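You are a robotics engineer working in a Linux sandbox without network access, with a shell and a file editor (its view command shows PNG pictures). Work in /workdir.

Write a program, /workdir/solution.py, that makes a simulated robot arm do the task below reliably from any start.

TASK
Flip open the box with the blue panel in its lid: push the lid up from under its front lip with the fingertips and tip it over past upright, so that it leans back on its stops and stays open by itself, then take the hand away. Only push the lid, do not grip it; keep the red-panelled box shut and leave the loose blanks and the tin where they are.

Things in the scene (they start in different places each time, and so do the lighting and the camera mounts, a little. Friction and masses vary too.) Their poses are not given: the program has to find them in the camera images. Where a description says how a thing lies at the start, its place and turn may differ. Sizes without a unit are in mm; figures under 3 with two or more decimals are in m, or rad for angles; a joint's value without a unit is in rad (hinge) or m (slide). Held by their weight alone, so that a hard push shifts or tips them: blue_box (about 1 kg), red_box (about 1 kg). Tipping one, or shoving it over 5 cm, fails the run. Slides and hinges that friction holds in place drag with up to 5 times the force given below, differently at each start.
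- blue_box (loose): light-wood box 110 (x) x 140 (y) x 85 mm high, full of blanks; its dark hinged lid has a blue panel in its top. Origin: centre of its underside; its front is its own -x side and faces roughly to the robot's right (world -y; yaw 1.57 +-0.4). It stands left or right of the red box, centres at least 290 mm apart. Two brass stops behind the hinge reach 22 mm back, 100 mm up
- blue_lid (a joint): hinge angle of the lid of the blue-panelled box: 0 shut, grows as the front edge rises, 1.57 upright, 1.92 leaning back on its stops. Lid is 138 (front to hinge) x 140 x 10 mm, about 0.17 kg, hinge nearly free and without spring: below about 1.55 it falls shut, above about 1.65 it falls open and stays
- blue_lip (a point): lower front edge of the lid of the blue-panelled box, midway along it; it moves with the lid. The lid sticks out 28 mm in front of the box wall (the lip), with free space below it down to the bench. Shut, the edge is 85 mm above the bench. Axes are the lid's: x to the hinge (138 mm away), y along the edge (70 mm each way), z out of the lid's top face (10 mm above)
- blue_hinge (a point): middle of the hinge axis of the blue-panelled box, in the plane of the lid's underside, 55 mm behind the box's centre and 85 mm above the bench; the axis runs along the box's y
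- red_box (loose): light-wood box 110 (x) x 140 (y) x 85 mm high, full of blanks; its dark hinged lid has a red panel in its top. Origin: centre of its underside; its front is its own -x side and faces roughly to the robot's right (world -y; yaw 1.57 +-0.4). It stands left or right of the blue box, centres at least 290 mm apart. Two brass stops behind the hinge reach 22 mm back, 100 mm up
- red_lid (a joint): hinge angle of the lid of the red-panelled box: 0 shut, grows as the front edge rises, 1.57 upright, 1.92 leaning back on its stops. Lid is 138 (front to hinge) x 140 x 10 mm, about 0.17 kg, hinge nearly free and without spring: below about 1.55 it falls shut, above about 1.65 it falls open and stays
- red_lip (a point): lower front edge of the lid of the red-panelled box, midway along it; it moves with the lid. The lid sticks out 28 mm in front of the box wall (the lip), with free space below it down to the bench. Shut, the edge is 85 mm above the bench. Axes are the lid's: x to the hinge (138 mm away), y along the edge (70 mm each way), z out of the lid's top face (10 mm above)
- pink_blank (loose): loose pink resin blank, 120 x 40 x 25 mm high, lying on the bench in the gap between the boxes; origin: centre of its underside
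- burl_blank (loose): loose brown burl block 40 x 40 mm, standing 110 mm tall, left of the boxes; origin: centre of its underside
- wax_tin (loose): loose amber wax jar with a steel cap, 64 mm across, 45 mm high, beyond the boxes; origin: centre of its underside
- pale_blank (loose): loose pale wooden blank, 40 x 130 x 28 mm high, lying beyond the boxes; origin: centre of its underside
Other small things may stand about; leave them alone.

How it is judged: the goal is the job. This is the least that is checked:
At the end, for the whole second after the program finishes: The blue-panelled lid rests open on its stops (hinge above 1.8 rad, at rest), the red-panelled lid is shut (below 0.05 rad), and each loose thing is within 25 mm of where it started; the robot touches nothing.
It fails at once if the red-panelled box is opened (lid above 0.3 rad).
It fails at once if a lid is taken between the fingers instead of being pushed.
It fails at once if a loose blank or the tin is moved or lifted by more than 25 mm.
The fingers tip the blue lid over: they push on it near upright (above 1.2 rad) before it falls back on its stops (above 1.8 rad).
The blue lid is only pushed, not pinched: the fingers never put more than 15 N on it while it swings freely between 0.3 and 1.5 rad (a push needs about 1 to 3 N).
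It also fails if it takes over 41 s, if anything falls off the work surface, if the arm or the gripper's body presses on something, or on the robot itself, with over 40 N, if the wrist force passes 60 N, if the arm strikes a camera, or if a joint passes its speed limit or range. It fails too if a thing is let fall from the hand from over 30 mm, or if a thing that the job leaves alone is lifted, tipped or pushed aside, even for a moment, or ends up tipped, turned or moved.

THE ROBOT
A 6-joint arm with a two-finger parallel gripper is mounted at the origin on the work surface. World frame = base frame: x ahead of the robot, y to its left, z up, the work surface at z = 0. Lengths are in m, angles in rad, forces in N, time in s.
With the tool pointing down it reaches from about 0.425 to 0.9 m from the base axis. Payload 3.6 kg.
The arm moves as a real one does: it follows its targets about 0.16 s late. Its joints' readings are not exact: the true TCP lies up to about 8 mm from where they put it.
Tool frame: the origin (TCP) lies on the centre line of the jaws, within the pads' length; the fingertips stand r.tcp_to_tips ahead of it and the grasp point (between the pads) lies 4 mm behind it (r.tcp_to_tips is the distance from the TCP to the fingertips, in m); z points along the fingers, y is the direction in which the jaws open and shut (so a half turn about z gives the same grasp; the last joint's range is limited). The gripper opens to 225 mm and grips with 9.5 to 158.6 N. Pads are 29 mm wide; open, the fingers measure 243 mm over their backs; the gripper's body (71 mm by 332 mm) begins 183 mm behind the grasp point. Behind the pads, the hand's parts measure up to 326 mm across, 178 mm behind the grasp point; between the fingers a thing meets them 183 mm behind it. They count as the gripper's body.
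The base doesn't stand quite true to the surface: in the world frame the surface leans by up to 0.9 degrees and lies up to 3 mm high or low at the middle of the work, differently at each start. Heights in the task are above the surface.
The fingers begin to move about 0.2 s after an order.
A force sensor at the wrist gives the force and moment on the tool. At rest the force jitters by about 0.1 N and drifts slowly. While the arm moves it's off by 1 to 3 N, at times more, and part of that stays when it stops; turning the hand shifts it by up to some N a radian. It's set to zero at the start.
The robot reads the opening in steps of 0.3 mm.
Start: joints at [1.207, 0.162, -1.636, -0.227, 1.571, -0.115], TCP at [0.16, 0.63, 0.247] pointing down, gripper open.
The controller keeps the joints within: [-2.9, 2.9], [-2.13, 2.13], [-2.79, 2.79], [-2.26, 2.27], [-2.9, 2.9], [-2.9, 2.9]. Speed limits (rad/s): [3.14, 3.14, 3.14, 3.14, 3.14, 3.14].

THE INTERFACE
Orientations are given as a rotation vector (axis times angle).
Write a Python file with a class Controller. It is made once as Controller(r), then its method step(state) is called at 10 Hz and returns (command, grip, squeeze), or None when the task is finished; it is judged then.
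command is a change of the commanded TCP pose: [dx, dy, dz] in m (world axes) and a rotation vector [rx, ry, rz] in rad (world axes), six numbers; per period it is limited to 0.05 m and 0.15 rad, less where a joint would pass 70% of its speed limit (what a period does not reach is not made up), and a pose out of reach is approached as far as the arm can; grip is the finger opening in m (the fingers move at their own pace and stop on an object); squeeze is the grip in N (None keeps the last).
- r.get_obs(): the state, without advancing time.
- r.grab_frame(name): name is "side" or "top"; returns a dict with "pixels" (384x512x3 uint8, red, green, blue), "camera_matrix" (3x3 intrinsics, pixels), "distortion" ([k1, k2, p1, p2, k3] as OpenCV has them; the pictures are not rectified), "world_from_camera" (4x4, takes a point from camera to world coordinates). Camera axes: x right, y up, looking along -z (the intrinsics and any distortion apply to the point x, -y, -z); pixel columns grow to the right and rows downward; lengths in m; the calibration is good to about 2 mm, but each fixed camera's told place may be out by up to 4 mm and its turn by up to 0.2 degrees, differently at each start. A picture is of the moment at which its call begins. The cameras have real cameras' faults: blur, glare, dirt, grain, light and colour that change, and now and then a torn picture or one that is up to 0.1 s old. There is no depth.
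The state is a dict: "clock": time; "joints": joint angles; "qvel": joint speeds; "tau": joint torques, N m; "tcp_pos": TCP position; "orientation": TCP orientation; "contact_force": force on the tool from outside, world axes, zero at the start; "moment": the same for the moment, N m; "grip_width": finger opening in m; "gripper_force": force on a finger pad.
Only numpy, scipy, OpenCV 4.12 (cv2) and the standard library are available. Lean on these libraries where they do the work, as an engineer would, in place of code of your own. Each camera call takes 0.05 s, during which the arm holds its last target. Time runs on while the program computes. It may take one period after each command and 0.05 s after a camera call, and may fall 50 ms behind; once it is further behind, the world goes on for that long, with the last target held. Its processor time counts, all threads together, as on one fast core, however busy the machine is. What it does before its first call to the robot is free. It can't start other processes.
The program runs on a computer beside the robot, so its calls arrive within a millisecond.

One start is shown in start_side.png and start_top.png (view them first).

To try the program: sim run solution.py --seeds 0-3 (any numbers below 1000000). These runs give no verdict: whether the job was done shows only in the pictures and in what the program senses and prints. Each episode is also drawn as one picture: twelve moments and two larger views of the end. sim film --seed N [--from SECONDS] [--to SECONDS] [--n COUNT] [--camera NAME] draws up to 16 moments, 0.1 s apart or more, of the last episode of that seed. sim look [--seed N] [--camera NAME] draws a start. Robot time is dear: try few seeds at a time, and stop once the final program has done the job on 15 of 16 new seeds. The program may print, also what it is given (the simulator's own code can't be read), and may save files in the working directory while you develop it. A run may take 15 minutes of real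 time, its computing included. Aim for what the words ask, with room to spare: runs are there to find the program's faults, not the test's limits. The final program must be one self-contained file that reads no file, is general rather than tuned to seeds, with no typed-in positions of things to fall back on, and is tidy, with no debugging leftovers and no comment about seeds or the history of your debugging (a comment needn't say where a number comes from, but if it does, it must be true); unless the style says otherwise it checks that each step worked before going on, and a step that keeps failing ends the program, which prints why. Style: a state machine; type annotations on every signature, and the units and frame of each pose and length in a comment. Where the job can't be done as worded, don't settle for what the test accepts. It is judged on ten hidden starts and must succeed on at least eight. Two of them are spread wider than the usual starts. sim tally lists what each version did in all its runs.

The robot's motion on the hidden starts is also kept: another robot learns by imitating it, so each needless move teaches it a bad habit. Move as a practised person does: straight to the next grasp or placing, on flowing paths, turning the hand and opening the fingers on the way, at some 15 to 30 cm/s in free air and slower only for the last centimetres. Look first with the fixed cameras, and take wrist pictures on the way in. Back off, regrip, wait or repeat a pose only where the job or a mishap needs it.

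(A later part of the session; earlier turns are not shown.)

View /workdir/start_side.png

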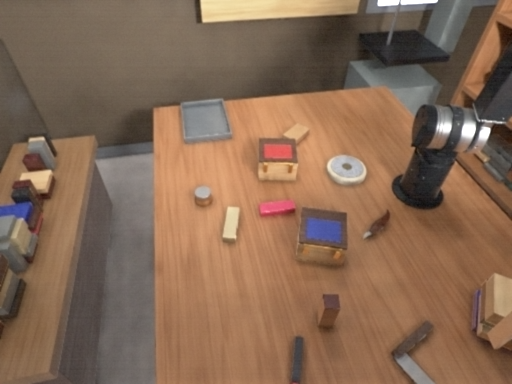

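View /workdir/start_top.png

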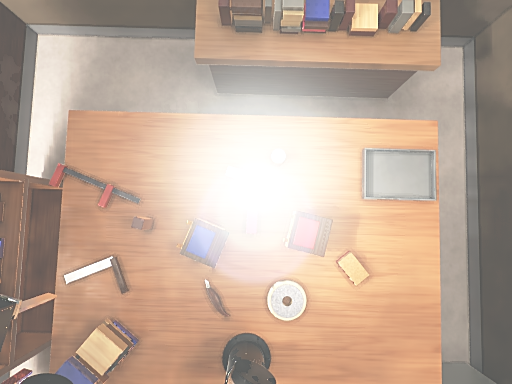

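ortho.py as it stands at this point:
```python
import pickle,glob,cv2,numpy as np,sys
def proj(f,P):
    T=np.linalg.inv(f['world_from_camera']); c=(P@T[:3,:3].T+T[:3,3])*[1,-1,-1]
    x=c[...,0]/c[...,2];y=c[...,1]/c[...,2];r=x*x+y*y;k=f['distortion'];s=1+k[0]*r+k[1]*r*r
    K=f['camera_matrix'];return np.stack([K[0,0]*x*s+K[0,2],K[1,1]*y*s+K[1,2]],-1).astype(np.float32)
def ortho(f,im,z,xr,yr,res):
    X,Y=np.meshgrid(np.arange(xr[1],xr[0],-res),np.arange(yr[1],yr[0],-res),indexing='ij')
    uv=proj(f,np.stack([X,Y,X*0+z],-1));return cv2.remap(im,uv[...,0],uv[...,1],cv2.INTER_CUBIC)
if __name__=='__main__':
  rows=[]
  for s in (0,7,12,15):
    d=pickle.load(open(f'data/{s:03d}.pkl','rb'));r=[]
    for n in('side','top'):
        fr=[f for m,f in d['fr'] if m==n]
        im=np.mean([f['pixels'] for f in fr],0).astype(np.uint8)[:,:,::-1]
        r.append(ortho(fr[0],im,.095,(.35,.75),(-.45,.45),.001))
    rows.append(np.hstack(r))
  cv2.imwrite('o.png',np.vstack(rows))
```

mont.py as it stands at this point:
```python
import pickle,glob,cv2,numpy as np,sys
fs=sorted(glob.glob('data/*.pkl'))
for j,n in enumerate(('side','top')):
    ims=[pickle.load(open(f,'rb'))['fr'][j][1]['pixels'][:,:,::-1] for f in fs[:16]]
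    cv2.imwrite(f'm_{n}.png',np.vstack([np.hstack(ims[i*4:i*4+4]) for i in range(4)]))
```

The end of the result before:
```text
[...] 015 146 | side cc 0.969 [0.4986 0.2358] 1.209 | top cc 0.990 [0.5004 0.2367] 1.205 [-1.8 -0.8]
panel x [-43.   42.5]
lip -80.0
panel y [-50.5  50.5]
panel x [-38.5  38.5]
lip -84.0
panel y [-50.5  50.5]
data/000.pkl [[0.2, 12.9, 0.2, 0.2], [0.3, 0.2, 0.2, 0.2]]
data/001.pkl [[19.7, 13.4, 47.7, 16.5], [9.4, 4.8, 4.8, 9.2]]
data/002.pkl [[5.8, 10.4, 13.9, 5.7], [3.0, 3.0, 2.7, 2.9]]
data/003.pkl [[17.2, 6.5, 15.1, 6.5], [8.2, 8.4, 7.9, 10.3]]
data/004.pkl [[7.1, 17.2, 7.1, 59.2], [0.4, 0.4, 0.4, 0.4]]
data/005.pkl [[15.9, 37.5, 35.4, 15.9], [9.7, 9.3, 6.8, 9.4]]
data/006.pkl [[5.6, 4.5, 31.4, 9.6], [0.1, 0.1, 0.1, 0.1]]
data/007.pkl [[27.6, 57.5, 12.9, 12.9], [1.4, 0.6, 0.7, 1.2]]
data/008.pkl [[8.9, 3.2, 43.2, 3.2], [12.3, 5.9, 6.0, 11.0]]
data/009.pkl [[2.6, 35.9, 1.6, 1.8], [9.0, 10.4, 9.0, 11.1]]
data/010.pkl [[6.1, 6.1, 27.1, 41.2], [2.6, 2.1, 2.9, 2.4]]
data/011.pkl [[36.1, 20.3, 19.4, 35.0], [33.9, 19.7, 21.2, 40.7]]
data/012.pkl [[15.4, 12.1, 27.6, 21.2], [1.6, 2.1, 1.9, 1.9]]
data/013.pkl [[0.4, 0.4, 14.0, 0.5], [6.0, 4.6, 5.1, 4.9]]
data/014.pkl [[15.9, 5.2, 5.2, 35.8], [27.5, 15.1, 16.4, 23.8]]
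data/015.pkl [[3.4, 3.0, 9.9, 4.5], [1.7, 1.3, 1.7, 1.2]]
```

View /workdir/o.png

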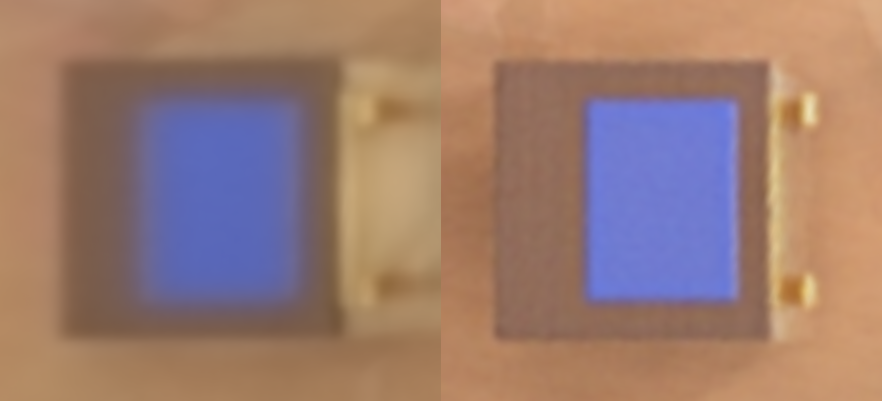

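```bash
cd /workdir; python3 -c "
import pickle,cv2,numpy as np
from ortho import *
d=pickle.load(open('data/004.pkl','rb'));fr=[f for k,f in d['fr'] if k=='side']
r1=np.hstack([fr[0]['pixels'],fr[3]['pixels'],cv2.absdiff(fr[0]['pixels'],fr[3]['pixels'])*3])
d=pickle.load(open('data/013.pkl','rb'));rows=[]
for n in('side','top'):
  f=[f for k,f in d['fr'] if k==n][0]
  rows.append(np.hstack([ortho(f,f['pixels'],z,(.25,.762),(-.65,-.266),.001) for z in(.015,.025,.035,.045)]))
cv2.imwrite('o.png',np.vstack([r1,(rows[0]//2+rows[1]//2)])[:,:,::-1])"
```

View /workdir/o.png

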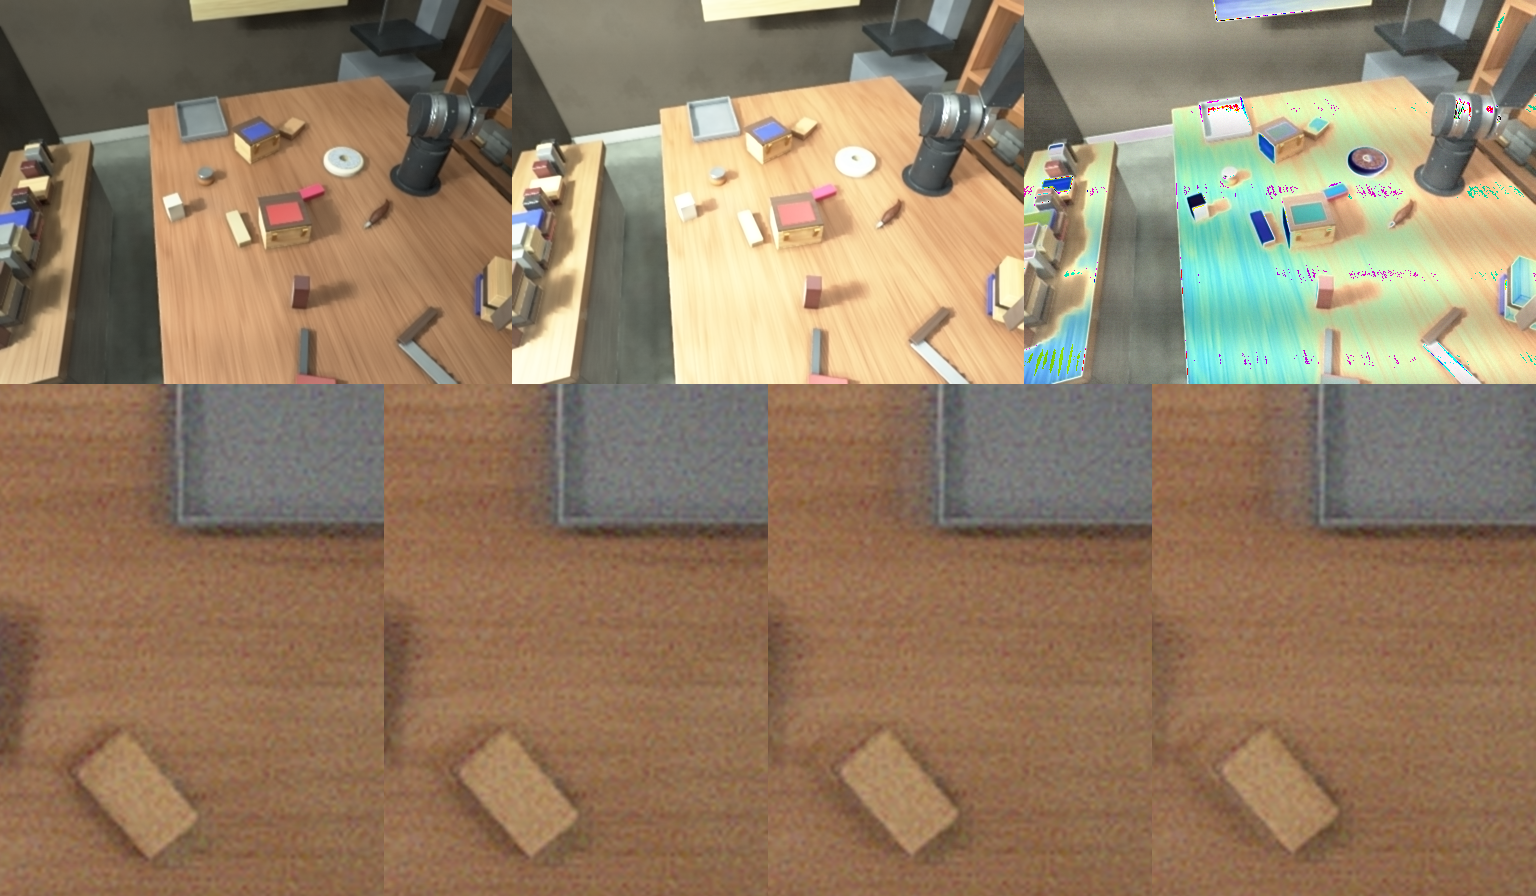

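```bash
cd /workdir; cat > solution.py <<'E'
"""Flip open the blue-panelled box by pushing its lid up and over with the shut fingers.

The fixed cameras find the blue panel. The hand then follows one unbroken path: over the box,
down in front of it, under the lip, and round the hinge until the lid falls on to its stops.

Units are m, rad, s and N. Frames:
  world  the robot's base: x ahead, y left, z up.
  box    origin at the middle of the hinge axis; x from the lip to the hinge, y along the
         hinge, z up.
  lid    the box frame, turned about its y axis by the hinge angle.
  tool   origin at the TCP; z along the fingers, y across the jaws.
The "nose" is the upper edge of the tilted fingertips, the part that pushes the lid.
"""
from __future__ import annotations

from dataclasses import dataclass, replace
from enum import Enum, auto
from itertools import product
from typing import Any

import cv2
import numpy as np
from scipy.interpolate import BPoly
from scipy.spatial.transform import Rotation

Array = np.ndarray
UP = np.array([0.0, 0.0, 1.0])

# The box (m, rad).
HINGE_HEIGHT = 0.085                            # above the bench
LID_LENGTH = 0.138                              # hinge to lip
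PANEL_CENTRE = np.array([-0.055, 0.0, 0.011])   # lid frame
PANEL_HALF = (0.038, 0.050)                     # half size along the lid's x and y
RIM_HALF = (0.052, 0.066)                       # the same, taking in the dark rim round it
STOP_ANGLE = 1.92                               # hinge angle on the stops
BOX_YAWS = np.arange(0.77, 2.4, 0.1)            # world yaws that are searched

# The arm and hand (m, rad).
SHOULDER_HEIGHT = 0.2799                        # world z of joint 2
UPPER_ARM, FOREARM, WRIST_LINK = 0.4294, 0.3445, 0.2409
WRIST_OFFSET = 0.0748                           # wrist centre, sideways from the arm's plane
TOOL_LENGTH = 0.3798                            # wrist centre to TCP
SPAN_RANGE = (0.33, 0.73)                       # joint 2 to joint 4: neither folded nor straight
ROLL_LIMIT = 2.75                               # joint 6, short of its stop
MID_REACH = 0.62                                # easy distance of the fingertips from the base axis
FINGER_WIDTH = 0.029                            # along the tool's x
FINGER_THICKNESS = 0.009                        # along the tool's y, each finger
SQUEEZE = 10.0                                  # N, only keeps the fingers together

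# Seeing.
CAMERAS = ("side", "top")
SEARCH_X, SEARCH_Y = (0.28, 0.88), (-0.56, 0.56)    # m, world: the bench ahead of the arm
MIN_BLUENESS = 4.0                              # grey levels of blue over green, panel against rim
MIN_FIT = 0.8                                   # correlation of a shut lid with its model
MIN_LID_MATCH = 0.6                             # the same for a lid at any angle
MIN_FACING = 0.1                                # cosine below which the panel is edge-on
PLAIN_FACING = 0.3                              # cosine above which the panel must be visible
CAMERA_SIGMA = 0.003                            # m, error of a line of sight at the box
BENCH_SIGMA = 0.003                             # m, error of the bench's height
MAX_DISAGREEMENT = 0.03                         # m, between the two cameras

# The push (m, rad; nose positions are in the box frame).
TILT = 0.8                                      # fingers from vertical: clears a box in front
MAX_SIDESTEP = 0.03                             # along the lip, from its middle
STAND_OFF = 0.024                               # ahead of the lip on the way down
HOOK_DEPTH = 0.018                              # in under the 28 mm lip
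TIP_CLEARANCE = 0.041                           # fingers above the bench: clears the lying blanks
PUSH_RADIUS = 0.110                             # from the hinge, once the lid is well up
CHECK_ANGLES = (0.6, 1.2)                       # stretch of the arc on which the lift is checked
RELEASE_ANGLE = 1.77                            # past the balance, short of the stops
DROP_HEIGHT = 0.13                              # sets how steeply the approach comes down
RETREAT = 0.09                                  # back along the fingers
RETRY_DEPTH, RETRY_ANGLE = 0.004, 0.05          # added after each try that fell short

# Motion and checks.
PERIOD = 0.1                                    # s
FREE_SPEED, HOOK_SPEED, PUSH_SPEED = 0.28, 0.07, 0.15   # m/s
ACCELERATION = 0.45                             # m/s^2
MAX_FORCE = 12.0                                # N at the wrist
MAX_LAG = 0.12                                  # m, TCP behind its target
SHUT_WIDTH = 0.01                               # m, finger opening
SHUT_BELOW, OPEN_ABOVE = 0.2, 1.76              # rad, hinge angle as the camera reads it
MAX_TRIES = 3
PATIENCE = 8                                    # periods that a state may wait or look again


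# ---------------------------------------------------------------------------- seeing

@dataclass(frozen=True)
class Box:
    """Pose of the box with its lid shut."""
    panel: Array    # centre of the panel, m, world
    yaw: float      # of the box's x axis, rad, world

    def to_world(self, points: Array) -> Array:
        """Take points (m) from the box frame to the world."""
        return (points - PANEL_CENTRE) @ Rotation.from_euler("z", self.yaw).as_matrix().T + self.panel

    def lid_to_world(self, points: Array, angle: float) -> Array:
        """Take points (m) from the frame of the lid, opened by angle (rad), to the world."""
        return self.to_world(points @ Rotation.from_euler("y", angle).as_matrix().T)


class View:
    """How blue each pixel of one camera's picture is, with the camera's calibration."""

    def __init__(self, frames: list[dict[str, Array]]) -> None:
        pixels = np.array([frame["pixels"] for frame in frames], np.float32)
        self.blueness = np.median(pixels[..., 2] - pixels[..., 1], axis=0)
        self.matrix = frames[0]["camera_matrix"]
        self.distortion = np.asarray(frames[0]["distortion"], float)
        pose = frames[0]["world_from_camera"]
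        self.position = pose[:3, 3]                 # m, world
        self.axes = pose[:3, :3] * [1, -1, -1]      # OpenCV's camera axes in the world

    def sample(self, points: Array) -> Array:
        """Blueness where a grid of points (rows x columns x 3, m, world) appears."""
        local = (points.reshape(-1, 3) - self.position) @ self.axes
        pixels, _ = cv2.projectPoints(local, np.zeros(3), np.zeros(3), self.matrix, self.distortion)
        pixels = pixels.reshape(*points.shape[:2], 2).astype(np.float32)
        return cv2.remap(self.blueness, pixels, None, cv2.INTER_LINEAR)

    def sight_line(self, point: Array) -> Array:
        """Unit vector from a point (m, world) to the camera."""
        line = self.position - point
        return line / np.linalg.norm(line)


def flat_grid(half_x: float, half_y: float, pitch: float) -> Array:
    """Points (m) about the origin in the plane z = 0; x runs along the columns."""
    nx, ny = round(half_x / pitch), round(half_y / pitch)
    x, y = np.meshgrid(np.arange(-nx, nx + 1) * pitch, np.arange(-ny, ny + 1) * pitch)
    return np.dstack([x, y, np.zeros_like(x)])


def coverage(points: Array, half: tuple[float, float], edge: float) -> Array:
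    """1 inside a centred rectangle and 0 outside it, fading over the width edge (all m)."""
    inside = np.clip((np.array(half) - np.abs(points[..., :2])) / edge + 0.5, 0.0, 1.0)
    return inside.prod(axis=-1).astype(np.float32)


def search_panel(views: dict[str, View]) -> Box:
    """Rough pose of the shut lid: where the views best show a blue rectangle in a duller rim."""
    pitch = 0.005   # m
    middle = [np.mean(SEARCH_X), np.mean(SEARCH_Y), HINGE_HEIGHT + PANEL_CENTRE[2]]
    plane = flat_grid(np.ptp(SEARCH_X) / 2, np.ptp(SEARCH_Y) / 2, pitch) + middle
    blue = sum(np.maximum(cv2.blur(view.sample(plane), (3, 3)), 0) for view in views.values())
    reach = float(np.hypot(*RIM_HALF))
    scores = []
    for yaw in BOX_YAWS:
        local = flat_grid(reach, reach, pitch) @ Rotation.from_euler("z", yaw).as_matrix()
        panel = coverage(local, PANEL_HALF, pitch)
        rim = coverage(local, RIM_HALF, pitch) - panel
        scores.append(cv2.filter2D(blue, -1, panel / panel.sum() - rim / rim.sum()))
    turn, row, column = np.unravel_index(np.argmax(scores), np.shape(scores))
    return Box(plane[row, column], float(BOX_YAWS[turn]))


def match_panel(blueness: Array, model: Array) -> float:
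    """Correlation of sampled blueness with the panel's model; 0 if the panel is not blue."""
    panel, rim = blueness[model > 0.5].mean(), blueness[model <= 0.5].mean()
    if panel - max(rim, 0.0) < MIN_BLUENESS:
        return 0.0
    return float(cv2.computeECC(model, blueness))


def fit_panel(view: View, rough: Box) -> Box | None:
    """Refine a rough pose in one view, at the same height; None if no shut lid shows there."""
    pitch, slack = 0.002, 0.03      # m
    rim = flat_grid(*RIM_HALF, pitch)
    model = coverage(rim, PANEL_HALF, 0.008)
    patch = flat_grid(RIM_HALF[0] + slack, RIM_HALF[1] + slack, pitch)
    picture = view.sample(rough.to_world(patch + PANEL_CENTRE))
    corner = cv2.minMaxLoc(cv2.matchTemplate(picture, model, cv2.TM_CCOEFF_NORMED))[3]
    warp = np.float32([[1, 0, corner[0]], [0, 1, corner[1]]])
    stop = (cv2.TERM_CRITERIA_COUNT | cv2.TERM_CRITERIA_EPS, 40, 1e-4)
    try:
        fit, warp = cv2.findTransformECC(model, picture, warp, cv2.MOTION_EUCLIDEAN, stop, None, 5)
    except cv2.error:
        return None
    middle = warp @ [model.shape[1] // 2, model.shape[0] // 2, 1]       # patch pixels
    shift = patch[0, 0] + np.append(middle * pitch, 0.0)                # m, box axes
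    box = Box(rough.to_world(PANEL_CENTRE + shift), rough.yaw + float(np.arctan2(warp[1, 0], warp[0, 0])))
    is_blue = match_panel(view.sample(box.to_world(rim + PANEL_CENTRE)), model) > 0
    return box if fit >= MIN_FIT and is_blue else None


def sight_box(views: dict[str, View]) -> dict[str, Box]:
    """The shut box as each camera sees it; empty if none does, or if they disagree."""
    rough = search_panel(views)
    fits = {name: fit_panel(view, rough) for name, view in views.items()}
    fits = {name: box for name, box in fits.items() if box is not None}
    if fits and np.ptp([box.panel for box in fits.values()], axis=0).max() > MAX_DISAGREEMENT:
        return {}
    return fits


def triangulate(sightings: dict[str, Box], views: dict[str, View]) -> Box:
    """Weighted least squares over the lines of sight and the panel's known height."""
    rows = [UP[None] / BENCH_SIGMA]
    targets = [[(HINGE_HEIGHT + PANEL_CENTRE[2]) / BENCH_SIGMA]]
    for name, box in sightings.items():
        line = views[name].sight_line(box.panel)
        across = (np.eye(3) - np.outer(line, line)) / CAMERA_SIGMA
        rows.append(across)
        targets.append(across @ box.panel)
    panel = np.linalg.lstsq(np.vstack(rows), np.concatenate(targets), rcond=None)[0]
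    return Box(panel, float(np.mean([box.yaw for box in sightings.values()])))


def facing(view: View, box: Box, angle: float) -> float:
    """Cosine between the panel's normal and the line of sight, at a hinge angle (rad)."""
    centre, above = box.lid_to_world(np.array([PANEL_CENTRE, PANEL_CENTRE + UP]), angle)
    return float((above - centre) @ view.sight_line(centre))


def read_lid_angle(view: View, box: Box) -> float | None:
    """The hinge angle (rad) that best explains the view; None if the panel does not show."""
    rim = flat_grid(*RIM_HALF, 0.006)
    model = coverage(rim, PANEL_HALF, 0.012)
    best, best_match = None, MIN_LID_MATCH
    for angle in np.arange(0.0, STOP_ANGLE + 0.1, 0.04):
        if facing(view, box, angle) > MIN_FACING:
            match = match_panel(view.sample(box.lid_to_world(rim + PANEL_CENTRE, angle)), model)
            if match > best_match:
                best, best_match = float(angle), match
    return best


# ---------------------------------------------------------------------------- planning

class State(Enum):
    LOOK = auto()       # find the box and plan the push
    APPROACH = auto()   # over the box and down in front of the lip, shutting the fingers
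    HOOK = auto()       # under the lip and up to start the lid
    LIFT = auto()       # on round the hinge, checking that the lid comes along
    TIP = auto()        # past upright
    WITHDRAW = auto()   # back along the fingers
    VERIFY = auto()     # check that the lid stays open
    DONE = auto()
    FAILED = auto()


@dataclass(frozen=True)
class Target:
    """The commanded pose for one period."""
    state: State
    position: Array         # TCP, m, world
    orientation: Rotation   # tool to world


def arc_length(points: Array) -> Array:
    """Distance (m) along a polyline to each of its points."""
    return np.append(0.0, np.cumsum(np.linalg.norm(np.diff(points, axis=0), axis=1)))


def pace(points: Array, speed_limits: Array) -> Array:
    """Fractional indices into a polyline (m), one a period, from rest to rest within limits (m/s)."""
    distance = arc_length(points)
    limits = np.concatenate([[0.0], speed_limits[1:-1], [0.0]])
    gaps = np.abs(distance[:, None] - distance)
    speed = np.sqrt(np.min(limits ** 2 + 2 * ACCELERATION * gaps, axis=1))
    times = np.append(0.0, np.cumsum(2 * np.diff(distance) / (speed[1:] + speed[:-1])))
    ticks = np.linspace(0.0, times[-1], int(np.ceil(times[-1] / PERIOD)) + 1)[1:]
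    return np.interp(ticks, times, np.arange(len(points)))


def timed_targets(positions: Array, turns: Array, final: Rotation,
                  speed_limits: Array, states: list[State]) -> list[Target]:
    """Targets along a path of TCP positions (m, world).

    turns are rotation vectors (rad, world) that take the final orientation to each point's.
    """
    indices = pace(positions, speed_limits)
    poses = np.column_stack([np.interp(indices, np.arange(len(positions)), column)
                             for column in np.hstack([positions, turns]).T])
    return [Target(states[int(index)], pose[:3], Rotation.from_rotvec(pose[3:]) * final)
            for index, pose in zip(indices, poses)]


def strain(positions: Array, axes: Array) -> float:
    """How far the arm goes outside its easy range at TCP poses (m; 3x3 matrices; world).

    Found by inverse kinematics with the elbow up. The result is in m, 1 rad counting as 0.2 m.
    """
    fingers, finger_x = axes[..., :, 2], axes[..., :, 0]
    wrist = positions - TOOL_LENGTH * fingers
    radius = np.maximum(np.hypot(wrist[:, 0], wrist[:, 1]), WRIST_OFFSET)
    base = np.arctan2(wrist[:, 1], wrist[:, 0]) - np.arcsin(WRIST_OFFSET / radius)
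    elbow_axis = np.column_stack([-np.sin(base), np.cos(base), np.zeros_like(base)])
    link = np.cross(fingers, elbow_axis)            # from joint 4 to the wrist centre
    link /= np.linalg.norm(link, axis=1, keepdims=True)
    joint_4 = wrist - WRIST_LINK * link - WRIST_OFFSET * elbow_axis
    span = np.linalg.norm(joint_4 - SHOULDER_HEIGHT * UP, axis=1)
    roll = np.arccos(np.clip(np.sum(link * finger_x, axis=1), -1.0, 1.0))   # size of joint 6
    return float(max(0.0, SPAN_RANGE[0] - span.min(), span.max() - SPAN_RANGE[1],
                     0.2 * (roll.max() - ROLL_LIMIT)))


@dataclass(frozen=True)
class Push:
    """One way of pushing the lid open; the hand keeps its orientation throughout."""
    box: Box
    tip_length: float       # m, TCP to fingertips
    depth: float            # m, of the nose under the lip
    release: float          # rad, hinge angle at which the hand stops
    tilt: float = TILT      # rad, fingers from vertical
    skew: float = 0.0       # rad, heading of the fingers from the box's x axis

    def orientation(self) -> Rotation:
        """Tool to world: fingers pointing down and towards the hinge, jaws level."""
        return Rotation.from_euler("ZYX", [self.box.yaw + self.skew, -self.tilt, np.pi])

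    def stroke(self) -> tuple[Array, Array]:
        """TCP positions (m, world) from ahead of the lip to past upright.

        Also returns the nose's angle about the hinge (rad) at each, 0 while below the lid.
        """
        front = LID_LENGTH + STAND_OFF
        inner = LID_LENGTH - self.depth
        dip = HINGE_HEIGHT - TIP_CLEARANCE - FINGER_WIDTH * np.sin(self.tilt)
        sweep = np.linspace(0.0, np.pi, 30, endpoint=False)
        arc = np.linspace(0.0, self.release, 70)
        radius = np.interp(arc, [0.15, 0.9], [inner, PUSH_RADIUS])
        x = np.append(-(front + inner) / 2 - (front - inner) / 2 * np.cos(sweep), -radius * np.cos(arc))
        z = np.append(-dip * np.sin(sweep), radius * np.sin(arc))
        x -= FINGER_THICKNESS * abs(np.sin(self.skew))      # a skewed nose leads with one end
        lip = self.box.to_world(np.array([-LID_LENGTH, 0.0, 0.0]))
        sidestep = np.clip(np.hypot(*lip[:2]) - MID_REACH, -MAX_SIDESTEP, MAX_SIDESTEP)
        nose = self.box.to_world(np.column_stack([x, np.full_like(x, sidestep), z]))
        tcp = nose - self.orientation().apply([FINGER_WIDTH / 2, 0.0, self.tip_length])
        return tcp, np.append(np.zeros_like(sweep), arc)

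    def strain(self) -> float:
        """How far (m) the stroke takes the arm outside its easy range."""
        return strain(self.stroke()[0], self.orientation().as_matrix())


def ease_push(push: Push) -> Push:
    """Turn and steepen the hand no more than the arm's reach calls for."""
    options = [replace(push, skew=skew, tilt=TILT - steeper)
               for skew, steeper in product(np.linspace(-0.7, 0.7, 15), np.linspace(0.0, 0.2, 5))]
    return min(options, key=lambda option: option.skew ** 2 + 4 * (TILT - option.tilt) ** 2
               + 100 * option.strain())


def plan_push(start: Target, push: Push) -> list[Target]:
    """Targets from the present pose to the end of the stroke, without a stop."""
    stroke, angles = push.stroke()
    final = push.orientation()
    turn = (start.orientation * final.inv()).as_rotvec()
    above = stroke[0] + DROP_HEIGHT * UP
    between = start.position + 0.4 * (above - start.position)
    outward = np.append(between[:2] / np.hypot(*between[:2]), 0.0)
    for bow in np.arange(0.0, 0.4, 0.04):           # m; swing out only as the elbow needs
        controls = np.array([start.position, between + bow * outward, above, stroke[0]])
        approach = BPoly(controls[:, None], [0, 1])(np.linspace(0, 1, 200, endpoint=False))
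        distance = arc_length(approach)
        progress = np.clip(distance / (0.9 * distance[-1]), 0.0, 1.0)
        turns = np.outer(0.5 + 0.5 * np.cos(np.pi * progress), turn)
        if strain(approach, (Rotation.from_rotvec(turns) * final).as_matrix()) <= push.strain() + 0.005:
            break
    states = [State.APPROACH] * len(approach) + [
        (State.HOOK, State.LIFT, State.TIP)[stage] for stage in np.digitize(angles, CHECK_ANGLES)]
    speeds = np.append(np.full(len(approach), FREE_SPEED),
                       np.interp(angles, [0.1, 0.5], [HOOK_SPEED, PUSH_SPEED]))
    return timed_targets(np.vstack([approach, stroke]), np.vstack([turns, np.zeros_like(stroke)]),
                         final, speeds, states)


def plan_retreat(start: Target) -> list[Target]:
    """Targets that draw the fingers back along their own length."""
    line = np.linspace(start.position, start.position - start.orientation.apply([0, 0, RETREAT]), 60)
    return timed_targets(line, np.zeros_like(line), start.orientation,
                         np.full(len(line), FREE_SPEED), [State.WITHDRAW] * len(line))


# ---------------------------------------------------------------------------- control

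class Controller:
    """The state machine. Each state's method checks its step and names the next state."""

    def __init__(self, r: Any) -> None:
        self.robot = r
        obs = r.get_obs()
        self.state = State.LOOK
        self.target = Target(self.state, np.array(obs["tcp_pos"]), Rotation.from_rotvec(obs["orientation"]))
        self.path: list[Target] = []
        self.sightings: dict[str, Box] = {}     # the box according to each camera
        self.box: Box | None = None             # the box according to all of them
        self.depth = HOOK_DEPTH                 # m
        self.release = RELEASE_ANGLE            # rad
        self.tries = 0
        self.waited = 0                         # periods in this state without progress
        self.lifted = False                     # the lid was seen to rise in this try
        self.handlers = {
            State.LOOK: self.look, State.APPROACH: self.approach, State.HOOK: self.carry_on,
            State.LIFT: self.lift, State.TIP: self.tip, State.WITHDRAW: self.withdraw,
            State.VERIFY: self.verify}

    def step(self, state: dict[str, Any]) -> tuple[Array, float, float] | None:
        """Run one period: the change of pose (m, rad, world), the opening (m) and the grip (N)."""
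        before = self.target
        if np.linalg.norm(state["tcp_pos"] - before.position) > MAX_LAG:
            following = self.fail("the arm does not follow its path")
        else:
            following = self.handlers[self.state](state)
        if following is not self.state:
            self.state, self.waited = following, 0
        if self.state in (State.DONE, State.FAILED):
            return None
        turn = (self.target.orientation * before.orientation.inv()).as_rotvec()
        return np.append(self.target.position - before.position, turn), 0.0, SQUEEZE

    def look(self, obs: dict[str, Any]) -> State:
        """Find the shut box and plan a try."""
        if self.tries == MAX_TRIES:
            return self.fail(f"the lid is not open after {MAX_TRIES} tries")
        views = {name: self.view(name, 3) for name in CAMERAS}
        sightings = sight_box(views)
        if not sightings:
            return self.wait("no shut box with a blue panel is to be seen")
        self.update_box(sightings, views)
        push = ease_push(Push(self.box, self.robot.tcp_to_tips, self.depth, self.release))
        if push.strain() > 0.03:
            return self.fail("the box is out of the arm's reach")
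        self.path = plan_push(self.target, push)
        self.tries += 1
        self.lifted = False
        return self.advance()

    def approach(self, obs: dict[str, Any]) -> State:
        """Go on under the lip only with the fingers shut."""
        if self.path[0].state is State.HOOK and obs["grip_width"] > SHUT_WIDTH:
            return self.wait("the fingers do not shut")
        return self.carry_on(obs)

    def carry_on(self, obs: dict[str, Any]) -> State:
        """Follow the path, or back off if the hand meets more than a free lid."""
        if np.linalg.norm(obs["contact_force"]) > MAX_FORCE:
            print("The hand met resistance; backing off.")
            return self.retreat()
        return self.advance()

    def lift(self, obs: dict[str, Any]) -> State:
        """Check on the move that the lid rises with the fingers."""
        if not self.lifted:
            angle, _ = self.read_lid(1)
            if angle is not None and angle < SHUT_BELOW:
                print("The fingers missed the lip.")
                self.depth += RETRY_DEPTH
                return self.retreat()
            self.lifted = angle is not None
        return self.carry_on(obs)

    def tip(self, obs: dict[str, Any]) -> State:
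        """Finish the stroke, then take the hand away."""
        return self.carry_on(obs) if self.path else self.retreat()

    def withdraw(self, obs: dict[str, Any]) -> State:
        """Finish the retreat."""
        return self.advance() if self.path else State.VERIFY

    def verify(self, obs: dict[str, Any]) -> State:
        """With the hand away, see where the lid has come to rest."""
        angle, visible_when_open = self.read_lid(3)
        if angle is None and (visible_when_open or not self.lifted):
            return self.wait("the lid cannot be seen, so it is not known to be open")
        if angle is None or angle > OPEN_ABOVE:
            print("The blue lid is open:", "its panel has turned past the camera's line of sight."
                  if angle is None else f"it stands at {angle:.2f} rad.")
            return State.DONE
        if angle >= SHUT_BELOW:
            return self.wait(f"the lid has stuck at {angle:.2f} rad")
        print("The lid is still shut.")
        if self.lifted:
            self.release += RETRY_ANGLE
        return State.LOOK

    def advance(self) -> State:
        """Command the next pose of the path."""
        self.target = self.path.pop(0)
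        return self.target.state

    def retreat(self) -> State:
        """Drop what is left of the path and start drawing the hand back."""
        self.path = plan_retreat(self.target)
        return self.advance()

    def wait(self, reason: str) -> State:
        """Stay in this state for another period, or give up for the reason given."""
        self.waited += 1
        return self.state if self.waited <= PATIENCE else self.fail(reason)

    def fail(self, reason: str) -> State:
        """End the program and say why."""
        print(f"Giving up in {self.state.name}: {reason}.")
        return State.FAILED

    def view(self, camera: str, count: int) -> View:
        """A view from count pictures; three or more outvote a torn one."""
        return View([self.robot.grab_frame(camera) for _ in range(count)])

    def update_box(self, sightings: dict[str, Box], views: dict[str, View]) -> None:
        """Triangulate the box; later, when the hand may hide it from a camera, track its shift."""
        common = [name for name in sightings if name in self.sightings]
        if common:
            shift = np.mean([sightings[name].panel - self.sightings[name].panel for name in common], axis=0)
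            turn = np.mean([sightings[name].yaw - self.sightings[name].yaw for name in common])
            self.box = Box(self.box.panel + shift, self.box.yaw + float(turn))
        else:
            self.box = triangulate(sightings, views)
        self.sightings = sightings

    def read_lid(self, count: int) -> tuple[float | None, bool]:
        """The hinge angle (rad) if the panel shows, and whether it would show on the stops."""
        camera = next(name for name in CAMERAS if name in self.sightings)
        view, box = self.view(camera, count), self.sightings[camera]
        return read_lid_angle(view, box), facing(view, box, STOP_ANGLE) > PLAIN_FACING
E
cat > offline.py <<'E'
import pickle,glob,time,numpy as np,solution as S,ik
from scipy.spatial.transform import Rotation as R
np.set_printoptions(precision=3,suppress=True,linewidth=170)
for fn in sorted(glob.glob('data/*.pkl')):
    d=pickle.load(open(fn,'rb'));t=time.process_time()
    V={n:S.View([f for m,f in d['fr'] if m==n][:3]) for n in S.CAMERAS};s=S.sight_box(V);b=S.triangulate(s,V);t1=time.process_time()
    st=S.Target(None,d['obs']['tcp_pos'],R.from_rotvec(d['obs']['orientation']))
    p=S.ease_push(S.Push(b,.008,.018,1.77));path=S.plan_push(st,p);t2=time.process_time()
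    a=S.read_lid_angle(V['side'],s['side']);t3=time.process_time()
    Q=np.array([ik.ik(x.position,x.orientation.as_matrix())[0] for x in path])
    print(fn[-7:-4],list(s),b.panel,round(b.yaw,2),'skew %.1f tilt %.2f'%(p.skew,p.tilt),len(path),a,'t %.2f %.2f %.3f'%(t1-t,t2-t1,t3-t2),Q.min(0)[2:],Q.max(0)[2],round(abs(np.diff(Q,axis=0)).max()*10,2))
print()
for x in(.38,.45,.65,.72):
  for y in(-.38,-.15,.1,.35):
    for yaw in(1.05,1.57,2.09):
        p=S.ease_push(S.Push(S.Box(np.array([x,y,.096]),yaw),.008,.018,1.77));path=S.plan_push(st,p);path+=S.plan_retreat(path[-1])
        Q=np.array([ik.ik(x.position,x.orientation.as_matrix())[0] for x in path])
        print(x,y,yaw,'skew %.1f tilt %.2f strain %.3f'%(p.skew,p.tilt,p.strain()),len(path),Q.min(0)[1:],Q.max(0)[2:5],round(abs(np.diff(Q,axis=0)).max()*10,2))
E
python3 offline.py
```

```text
000 ['side', 'top'] [0.528 0.058 0.097] 1.19 skew 0.1 tilt 0.80 65 0.0 t 0.32 0.05 0.033 [-2.459 -0.892  1.571 -2.24 ] -1.6261444349071559 1.02
001 ['side', 'top'] [0.619 0.271 0.096] 1.23 skew 0.3 tilt 0.80 59 0.0 t 0.28 0.05 0.033 [-2.298 -0.922  1.571 -1.987] -1.6278520194797865 1.0
002 ['side', 'top'] [ 0.602 -0.293  0.095] 1.63 skew -0.1 tilt 0.75 75 0.0 t 0.28 0.05 0.034 [-2.285 -0.414  1.571 -2.631] -0.7324487300046866 1.07
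003 ['side', 'top'] [0.45  0.24  0.095] 1.25 skew 0.5 tilt 0.80 59 0.0 t 0.28 0.05 0.035 [-2.308 -0.768  1.571 -2.382] -1.5950539167535254 1.34
004 ['side', 'top'] [ 0.526 -0.308  0.097] 1.94 skew -0.3 tilt 0.70 75 0.0 t 0.29 0.04 0.033 [-2.287 -0.357  1.571 -2.721] -0.731784449097015 1.17
005 ['side', 'top'] [0.499 0.13  0.096] 1.47 skew 0.0 tilt 0.80 63 0.0 t 0.28 0.05 0.033 [-2.359 -0.846  1.571 -2.275] -1.6157590996365694 1.08
006 ['side', 'top'] [ 0.546 -0.343  0.094] 1.4 skew 0.0 tilt 0.80 76 0.0 t 0.28 0.05 0.034 [-2.295 -0.49   1.571 -2.667] -0.8732213220935895 1.01
007 ['side', 'top'] [ 0.519 -0.244  0.095] 1.35 skew 0.0 tilt 0.80 74 0.0 t 0.28 0.05 0.034 [-2.298 -0.583  1.571 -2.57 ] -1.2743426864614487 0.95
008 ['side', 'top'] [0.435 0.166 0.097] 1.8 skew 0.0 tilt 0.80 59 0.0 t 0.28 0.04 0.031 [-2.291 -0.605  1.571 -2.472] -1.6380347167922247 1.44
009 ['side', 'top'] [ 0.536 -0.149  0.095] 1.81 skew 0.0 tilt 0.80 69 0.0 t 0.28 0.04 0.034 [-2.289 -0.395  1.571 -2.729] -0.9487615470541916 1.34
010 ['side', 'top'] [0.61  0.082 0.095] 1.29 skew 0.0 tilt 0.80 66 0.0 t 0.28 0.05 0.034 [-2.332 -0.95   1.571 -2.076] -1.6239983030005778 0.82
011 ['side', 'top'] [0.494 0.11  0.095] 1.2 skew 0.3 tilt 0.80 63 0.0 t 0.27 0.05 0.033 [-2.388 -0.801  1.571 -2.375] -1.6197986597557916 1.17
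012 ['side', 'top'] [ 0.565 -0.171  0.097] 1.31 skew 0.0 tilt 0.80 72 0.0 t 0.27 0.05 0.034 [-2.299 -0.661  1.571 -2.448] -1.488216236493761 0.9
013 ['side', 'top'] [ 0.511 -0.121  0.097] 1.39 skew 0.0 tilt 0.80 70 0.0 t 0.28 0.05 0.033 [-2.314 -0.652  1.571 -2.507] -1.6100037297599261 1.0
014 ['side', 'top'] [ 0.656 -0.147  0.097] 1.86 skew -0.1 tilt 0.75 71 0.04 t 0.28 0.04 0.034 [-2.268 -0.379  1.571 -2.629] -0.7111123038425587 1.21
015 ['side', 'top'] [0.5   0.236 0.096] 1.21 skew 0.4 tilt 0.80 60 0.0 t 0.28 0.05 0.034 [-2.342 -0.861  1.571 -2.235] -1.5967592737800698 1.17

0.38 -0.38 1.05 skew 0.0 tilt 0.80 strain 0.000 86 [-0.694 -2.451 -0.492  1.571 -2.611] [-1.312  0.53   2.16 ] 1.2
0.38 -0.38 1.57 skew -0.2 tilt 0.75 strain 0.000 86 [-0.487 -2.325 -0.449  1.571 -2.729] [-0.982  0.691  2.056] 1.08
0.38 -0.38 2.09 skew -0.6 tilt 0.65 strain 0.000 86 [-0.485 -2.289 -0.388  1.571 -2.771] [-1.03   0.65   1.985] 1.07
0.38 -0.15 1.05 skew 0.0 tilt 0.80 strain 0.000 78 [-0.809 -2.571 -0.645  1.571 -2.542] [-1.637  0.347  2.251] 1.42
0.38 -0.15 1.57 skew 0.0 tilt 0.80 strain 0.000 79 [-0.41  -2.333 -0.54   1.571 -2.75 ] [-1.541  0.584  2.123] 1.24
0.38 -0.15 2.09 skew -0.4 tilt 0.80 strain 0.000 78 [-0.355 -2.282 -0.502  1.571 -2.757] [-1.456  0.642  2.111] 1.25
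0.38 0.1 1.05 skew 0.6 tilt 0.80 strain 0.000 70 [-0.473 -2.448 -0.674  1.571 -2.647] [-1.619  0.354  2.24 ] 1.56
0.38 0.1 1.57 skew 0.0 tilt 0.80 strain 0.000 71 [-0.354 -2.43  -0.733  1.571 -2.521] [-1.619  0.328  2.276] 1.37
0.38 0.1 2.09 skew 0.0 tilt 0.80 strain 0.000 68 [-0.423 -2.284 -0.431  1.571 -2.719] [-1.643  0.544  2.095] 1.79
0.38 0.35 1.05 skew 0.7 tilt 0.80 strain 0.100 60 [-0.522 -2.579 -0.681  1.571 -2.213] [-1.642 -0.169  2.365] 2.01
0.38 0.35 1.57 skew 0.4 tilt 0.80 strain 0.000 62 [-0.161 -2.286 -0.665  1.571 -2.339] [-1.636  0.013  2.341] 1.76
0.38 0.35 2.09 skew 0.0 tilt 0.80 strain 0.000 61 [-0.198 -2.239 -0.566  1.571 -2.355] [-1.641  0.11   2.321] 1.91
0.45 -0.38 1.05 skew 0.0 tilt 0.80 strain 0.000 86 [-0.584 -2.436 -0.529  1.571 -2.547] [-1.304  0.475  2.202] 1.09
0.45 -0.38 1.57 skew -0.2 tilt 0.80 strain 0.000 86 [-0.452 -2.322 -0.47   1.571 -2.732] [-0.843  0.754  2.09 ] 1.06
0.45 -0.38 2.09 skew -0.6 tilt 0.70 strain 0.000 86 [-0.483 -2.291 -0.387  1.571 -2.755] [-0.733  0.743  2.011] 1.08
0.45 -0.15 1.05 skew 0.0 tilt 0.80 strain 0.000 79 [-0.594 -2.549 -0.711  1.571 -2.427] [-1.637  0.199  2.299] 1.15
0.45 -0.15 1.57 skew 0.0 tilt 0.80 strain 0.000 79 [-0.321 -2.287 -0.541  1.571 -2.681] [-1.428  0.555  2.141] 1.15
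0.45 -0.15 2.09 skew -0.3 tilt 0.80 strain 0.000 77 [-0.469 -2.299 -0.411  1.571 -2.743] [-1.189  0.674  2.069] 1.37
0.45 0.1 1.05 skew 0.5 tilt 0.80 strain 0.000 71 [-0.337 -2.427 -0.74   1.571 -2.501] [-1.62   0.205  2.295] 1.34
0.45 0.1 1.57 skew 0.0 tilt 0.80 strain 0.000 72 [-0.19  -2.34  -0.747  1.571 -2.434] [-1.62   0.207  2.3  ] 1.2
0.45 0.1 2.09 skew 0.0 tilt 0.80 strain 0.000 69 [-0.34  -2.239 -0.435  1.571 -2.681] [-1.477  0.542  2.115] 1.64
0.45 0.35 1.05 skew 0.7 tilt 0.80 strain 0.046 62 [-0.206 -2.426 -0.798  1.571 -2.16 ] [-1.636 -0.194  2.364] 1.58
0.45 0.35 1.57 skew 0.2 tilt 0.80 strain 0.000 64 [-0.025 -2.286 -0.818  1.571 -2.135] [-1.619 -0.226  2.368] 1.35
0.45 0.35 2.09 skew 0.0 tilt 0.80 strain 0.000 63 [-0.132 -2.17  -0.557  1.571 -2.345] [-1.64   0.141  2.313] 1.71
0.65 -0.38 1.05 skew 0.0 tilt 0.80 strain 0.000 87 [-0.29  -2.342 -0.643  1.571 -2.344] [-1.163  0.329  2.296] 0.84
0.65 -0.38 1.57 skew -0.4 tilt 0.80 strain 0.000 88 [-0.32  -2.297 -0.542  1.571 -2.411] [-0.675  0.539  2.232] 1.07
0.65 -0.38 2.09 skew -0.7 tilt 0.60 strain 0.042 89 [-0.561 -2.303 -0.313  1.571 -2.426] [-0.07   0.698  2.017] 1.68
0.65 -0.15 1.05 skew 0.0 tilt 0.80 strain 0.000 80 [-0.21  -2.448 -0.875  1.571 -2.16 ] [-1.637 -0.128  2.359] 0.86
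0.65 -0.15 1.57 skew 0.0 tilt 0.80 strain 0.000 79 [-0.365 -2.287 -0.476  1.571 -2.557] [-1.081  0.559  2.188] 1.11
0.65 -0.15 2.09 skew -0.3 tilt 0.70 strain 0.000 81 [-0.404 -2.243 -0.37   1.571 -2.608] [-0.668  0.676  2.029] 1.16
0.65 0.1 1.05 skew 0.2 tilt 0.80 strain 0.000 74 [ 0.007 -2.382 -1.037  1.571 -1.984] [-1.619 -0.226  2.371] 0.81
0.65 0.1 1.57 skew 0.0 tilt 0.80 strain 0.000 72 [-0.212 -2.293 -0.644  1.571 -2.296] [-1.64   0.089  2.327] 1.09
0.65 0.1 2.09 skew 0.0 tilt 0.80 strain 0.000 73 [-0.217 -2.144 -0.43   1.571 -2.646] [-0.845  0.706  2.12 ] 1.36
0.65 0.35 1.05 skew 0.5 tilt 0.80 strain 0.000 66 [ 0.133 -2.286 -1.062  1.571 -1.781] [-1.601 -0.226  2.371] 0.94
0.65 0.35 1.57 skew 0.0 tilt 0.80 strain 0.000 66 [-0.049 -2.295 -0.927  1.571 -1.844] [-1.638 -0.227  2.371] 1.0
0.65 0.35 2.09 skew 0.0 tilt 0.80 strain 0.000 67 [-0.046 -2.049 -0.522  1.571 -2.369] [-1.183  0.345  2.287] 1.39
0.72 -0.38 1.05 skew 0.0 tilt 0.80 strain 0.000 88 [-0.199 -2.282 -0.679  1.571 -2.263] [-1.016  0.309  2.319] 0.81
0.72 -0.38 1.57 skew -0.5 tilt 0.80 strain 0.000 89 [-0.254 -2.28  -0.611  1.571 -2.251] [-0.682  0.374  2.297] 1.09
0.72 -0.38 2.09 skew -0.7 tilt 0.60 strain 0.085 90 [-0.481 -2.274 -0.324  1.571 -2.36 ] [-0.     0.746  2.038] 2.91
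0.72 -0.15 1.05 skew 0.0 tilt 0.80 strain 0.000 81 [-0.101 -2.366 -0.918  1.571 -2.058] [-1.637 -0.216  2.367] 0.77
0.72 -0.15 1.57 skew 0.0 tilt 0.80 strain 0.000 80 [-0.387 -2.287 -0.446  1.571 -2.503] [-0.821  0.61   2.215] 1.09
0.72 -0.15 2.09 skew -0.5 tilt 0.65 strain 0.000 82 [-0.354 -2.234 -0.399  1.571 -2.379] [-0.739  0.471  2.093] 1.0
0.72 0.1 1.05 skew 0.1 tilt 0.80 strain 0.000 74 [ 0.065 -2.403 -1.204  1.571 -1.774] [-1.616 -0.226  2.371] 0.77
0.72 0.1 1.57 skew 0.0 tilt 0.80 strain 0.000 73 [-0.232 -2.278 -0.608  1.571 -2.24 ] [-1.474  0.089  2.335] 1.04
0.72 0.1 2.09 skew -0.1 tilt 0.75 strain 0.000 75 [-0.17  -2.111 -0.443  1.571 -2.52 ] [-0.695  0.638  2.147] 1.18
0.72 0.35 1.05 skew 0.3 tilt 0.80 strain 0.000 67 [ 0.165 -2.295 -1.417  1.571 -1.469] [-1.6   -0.226  2.368] 0.93
0.72 0.35 1.57 skew 0.0 tilt 0.80 strain 0.000 67 [-0.082 -2.257 -0.834  1.571 -1.817] [-1.64  -0.227  2.371] 0.95
0.72 0.35 2.09 skew 0.0 tilt 0.80 strain 0.000 69 [-0.006 -1.992 -0.508  1.571 -2.36 ] [-0.84   0.481  2.283] 1.27
```

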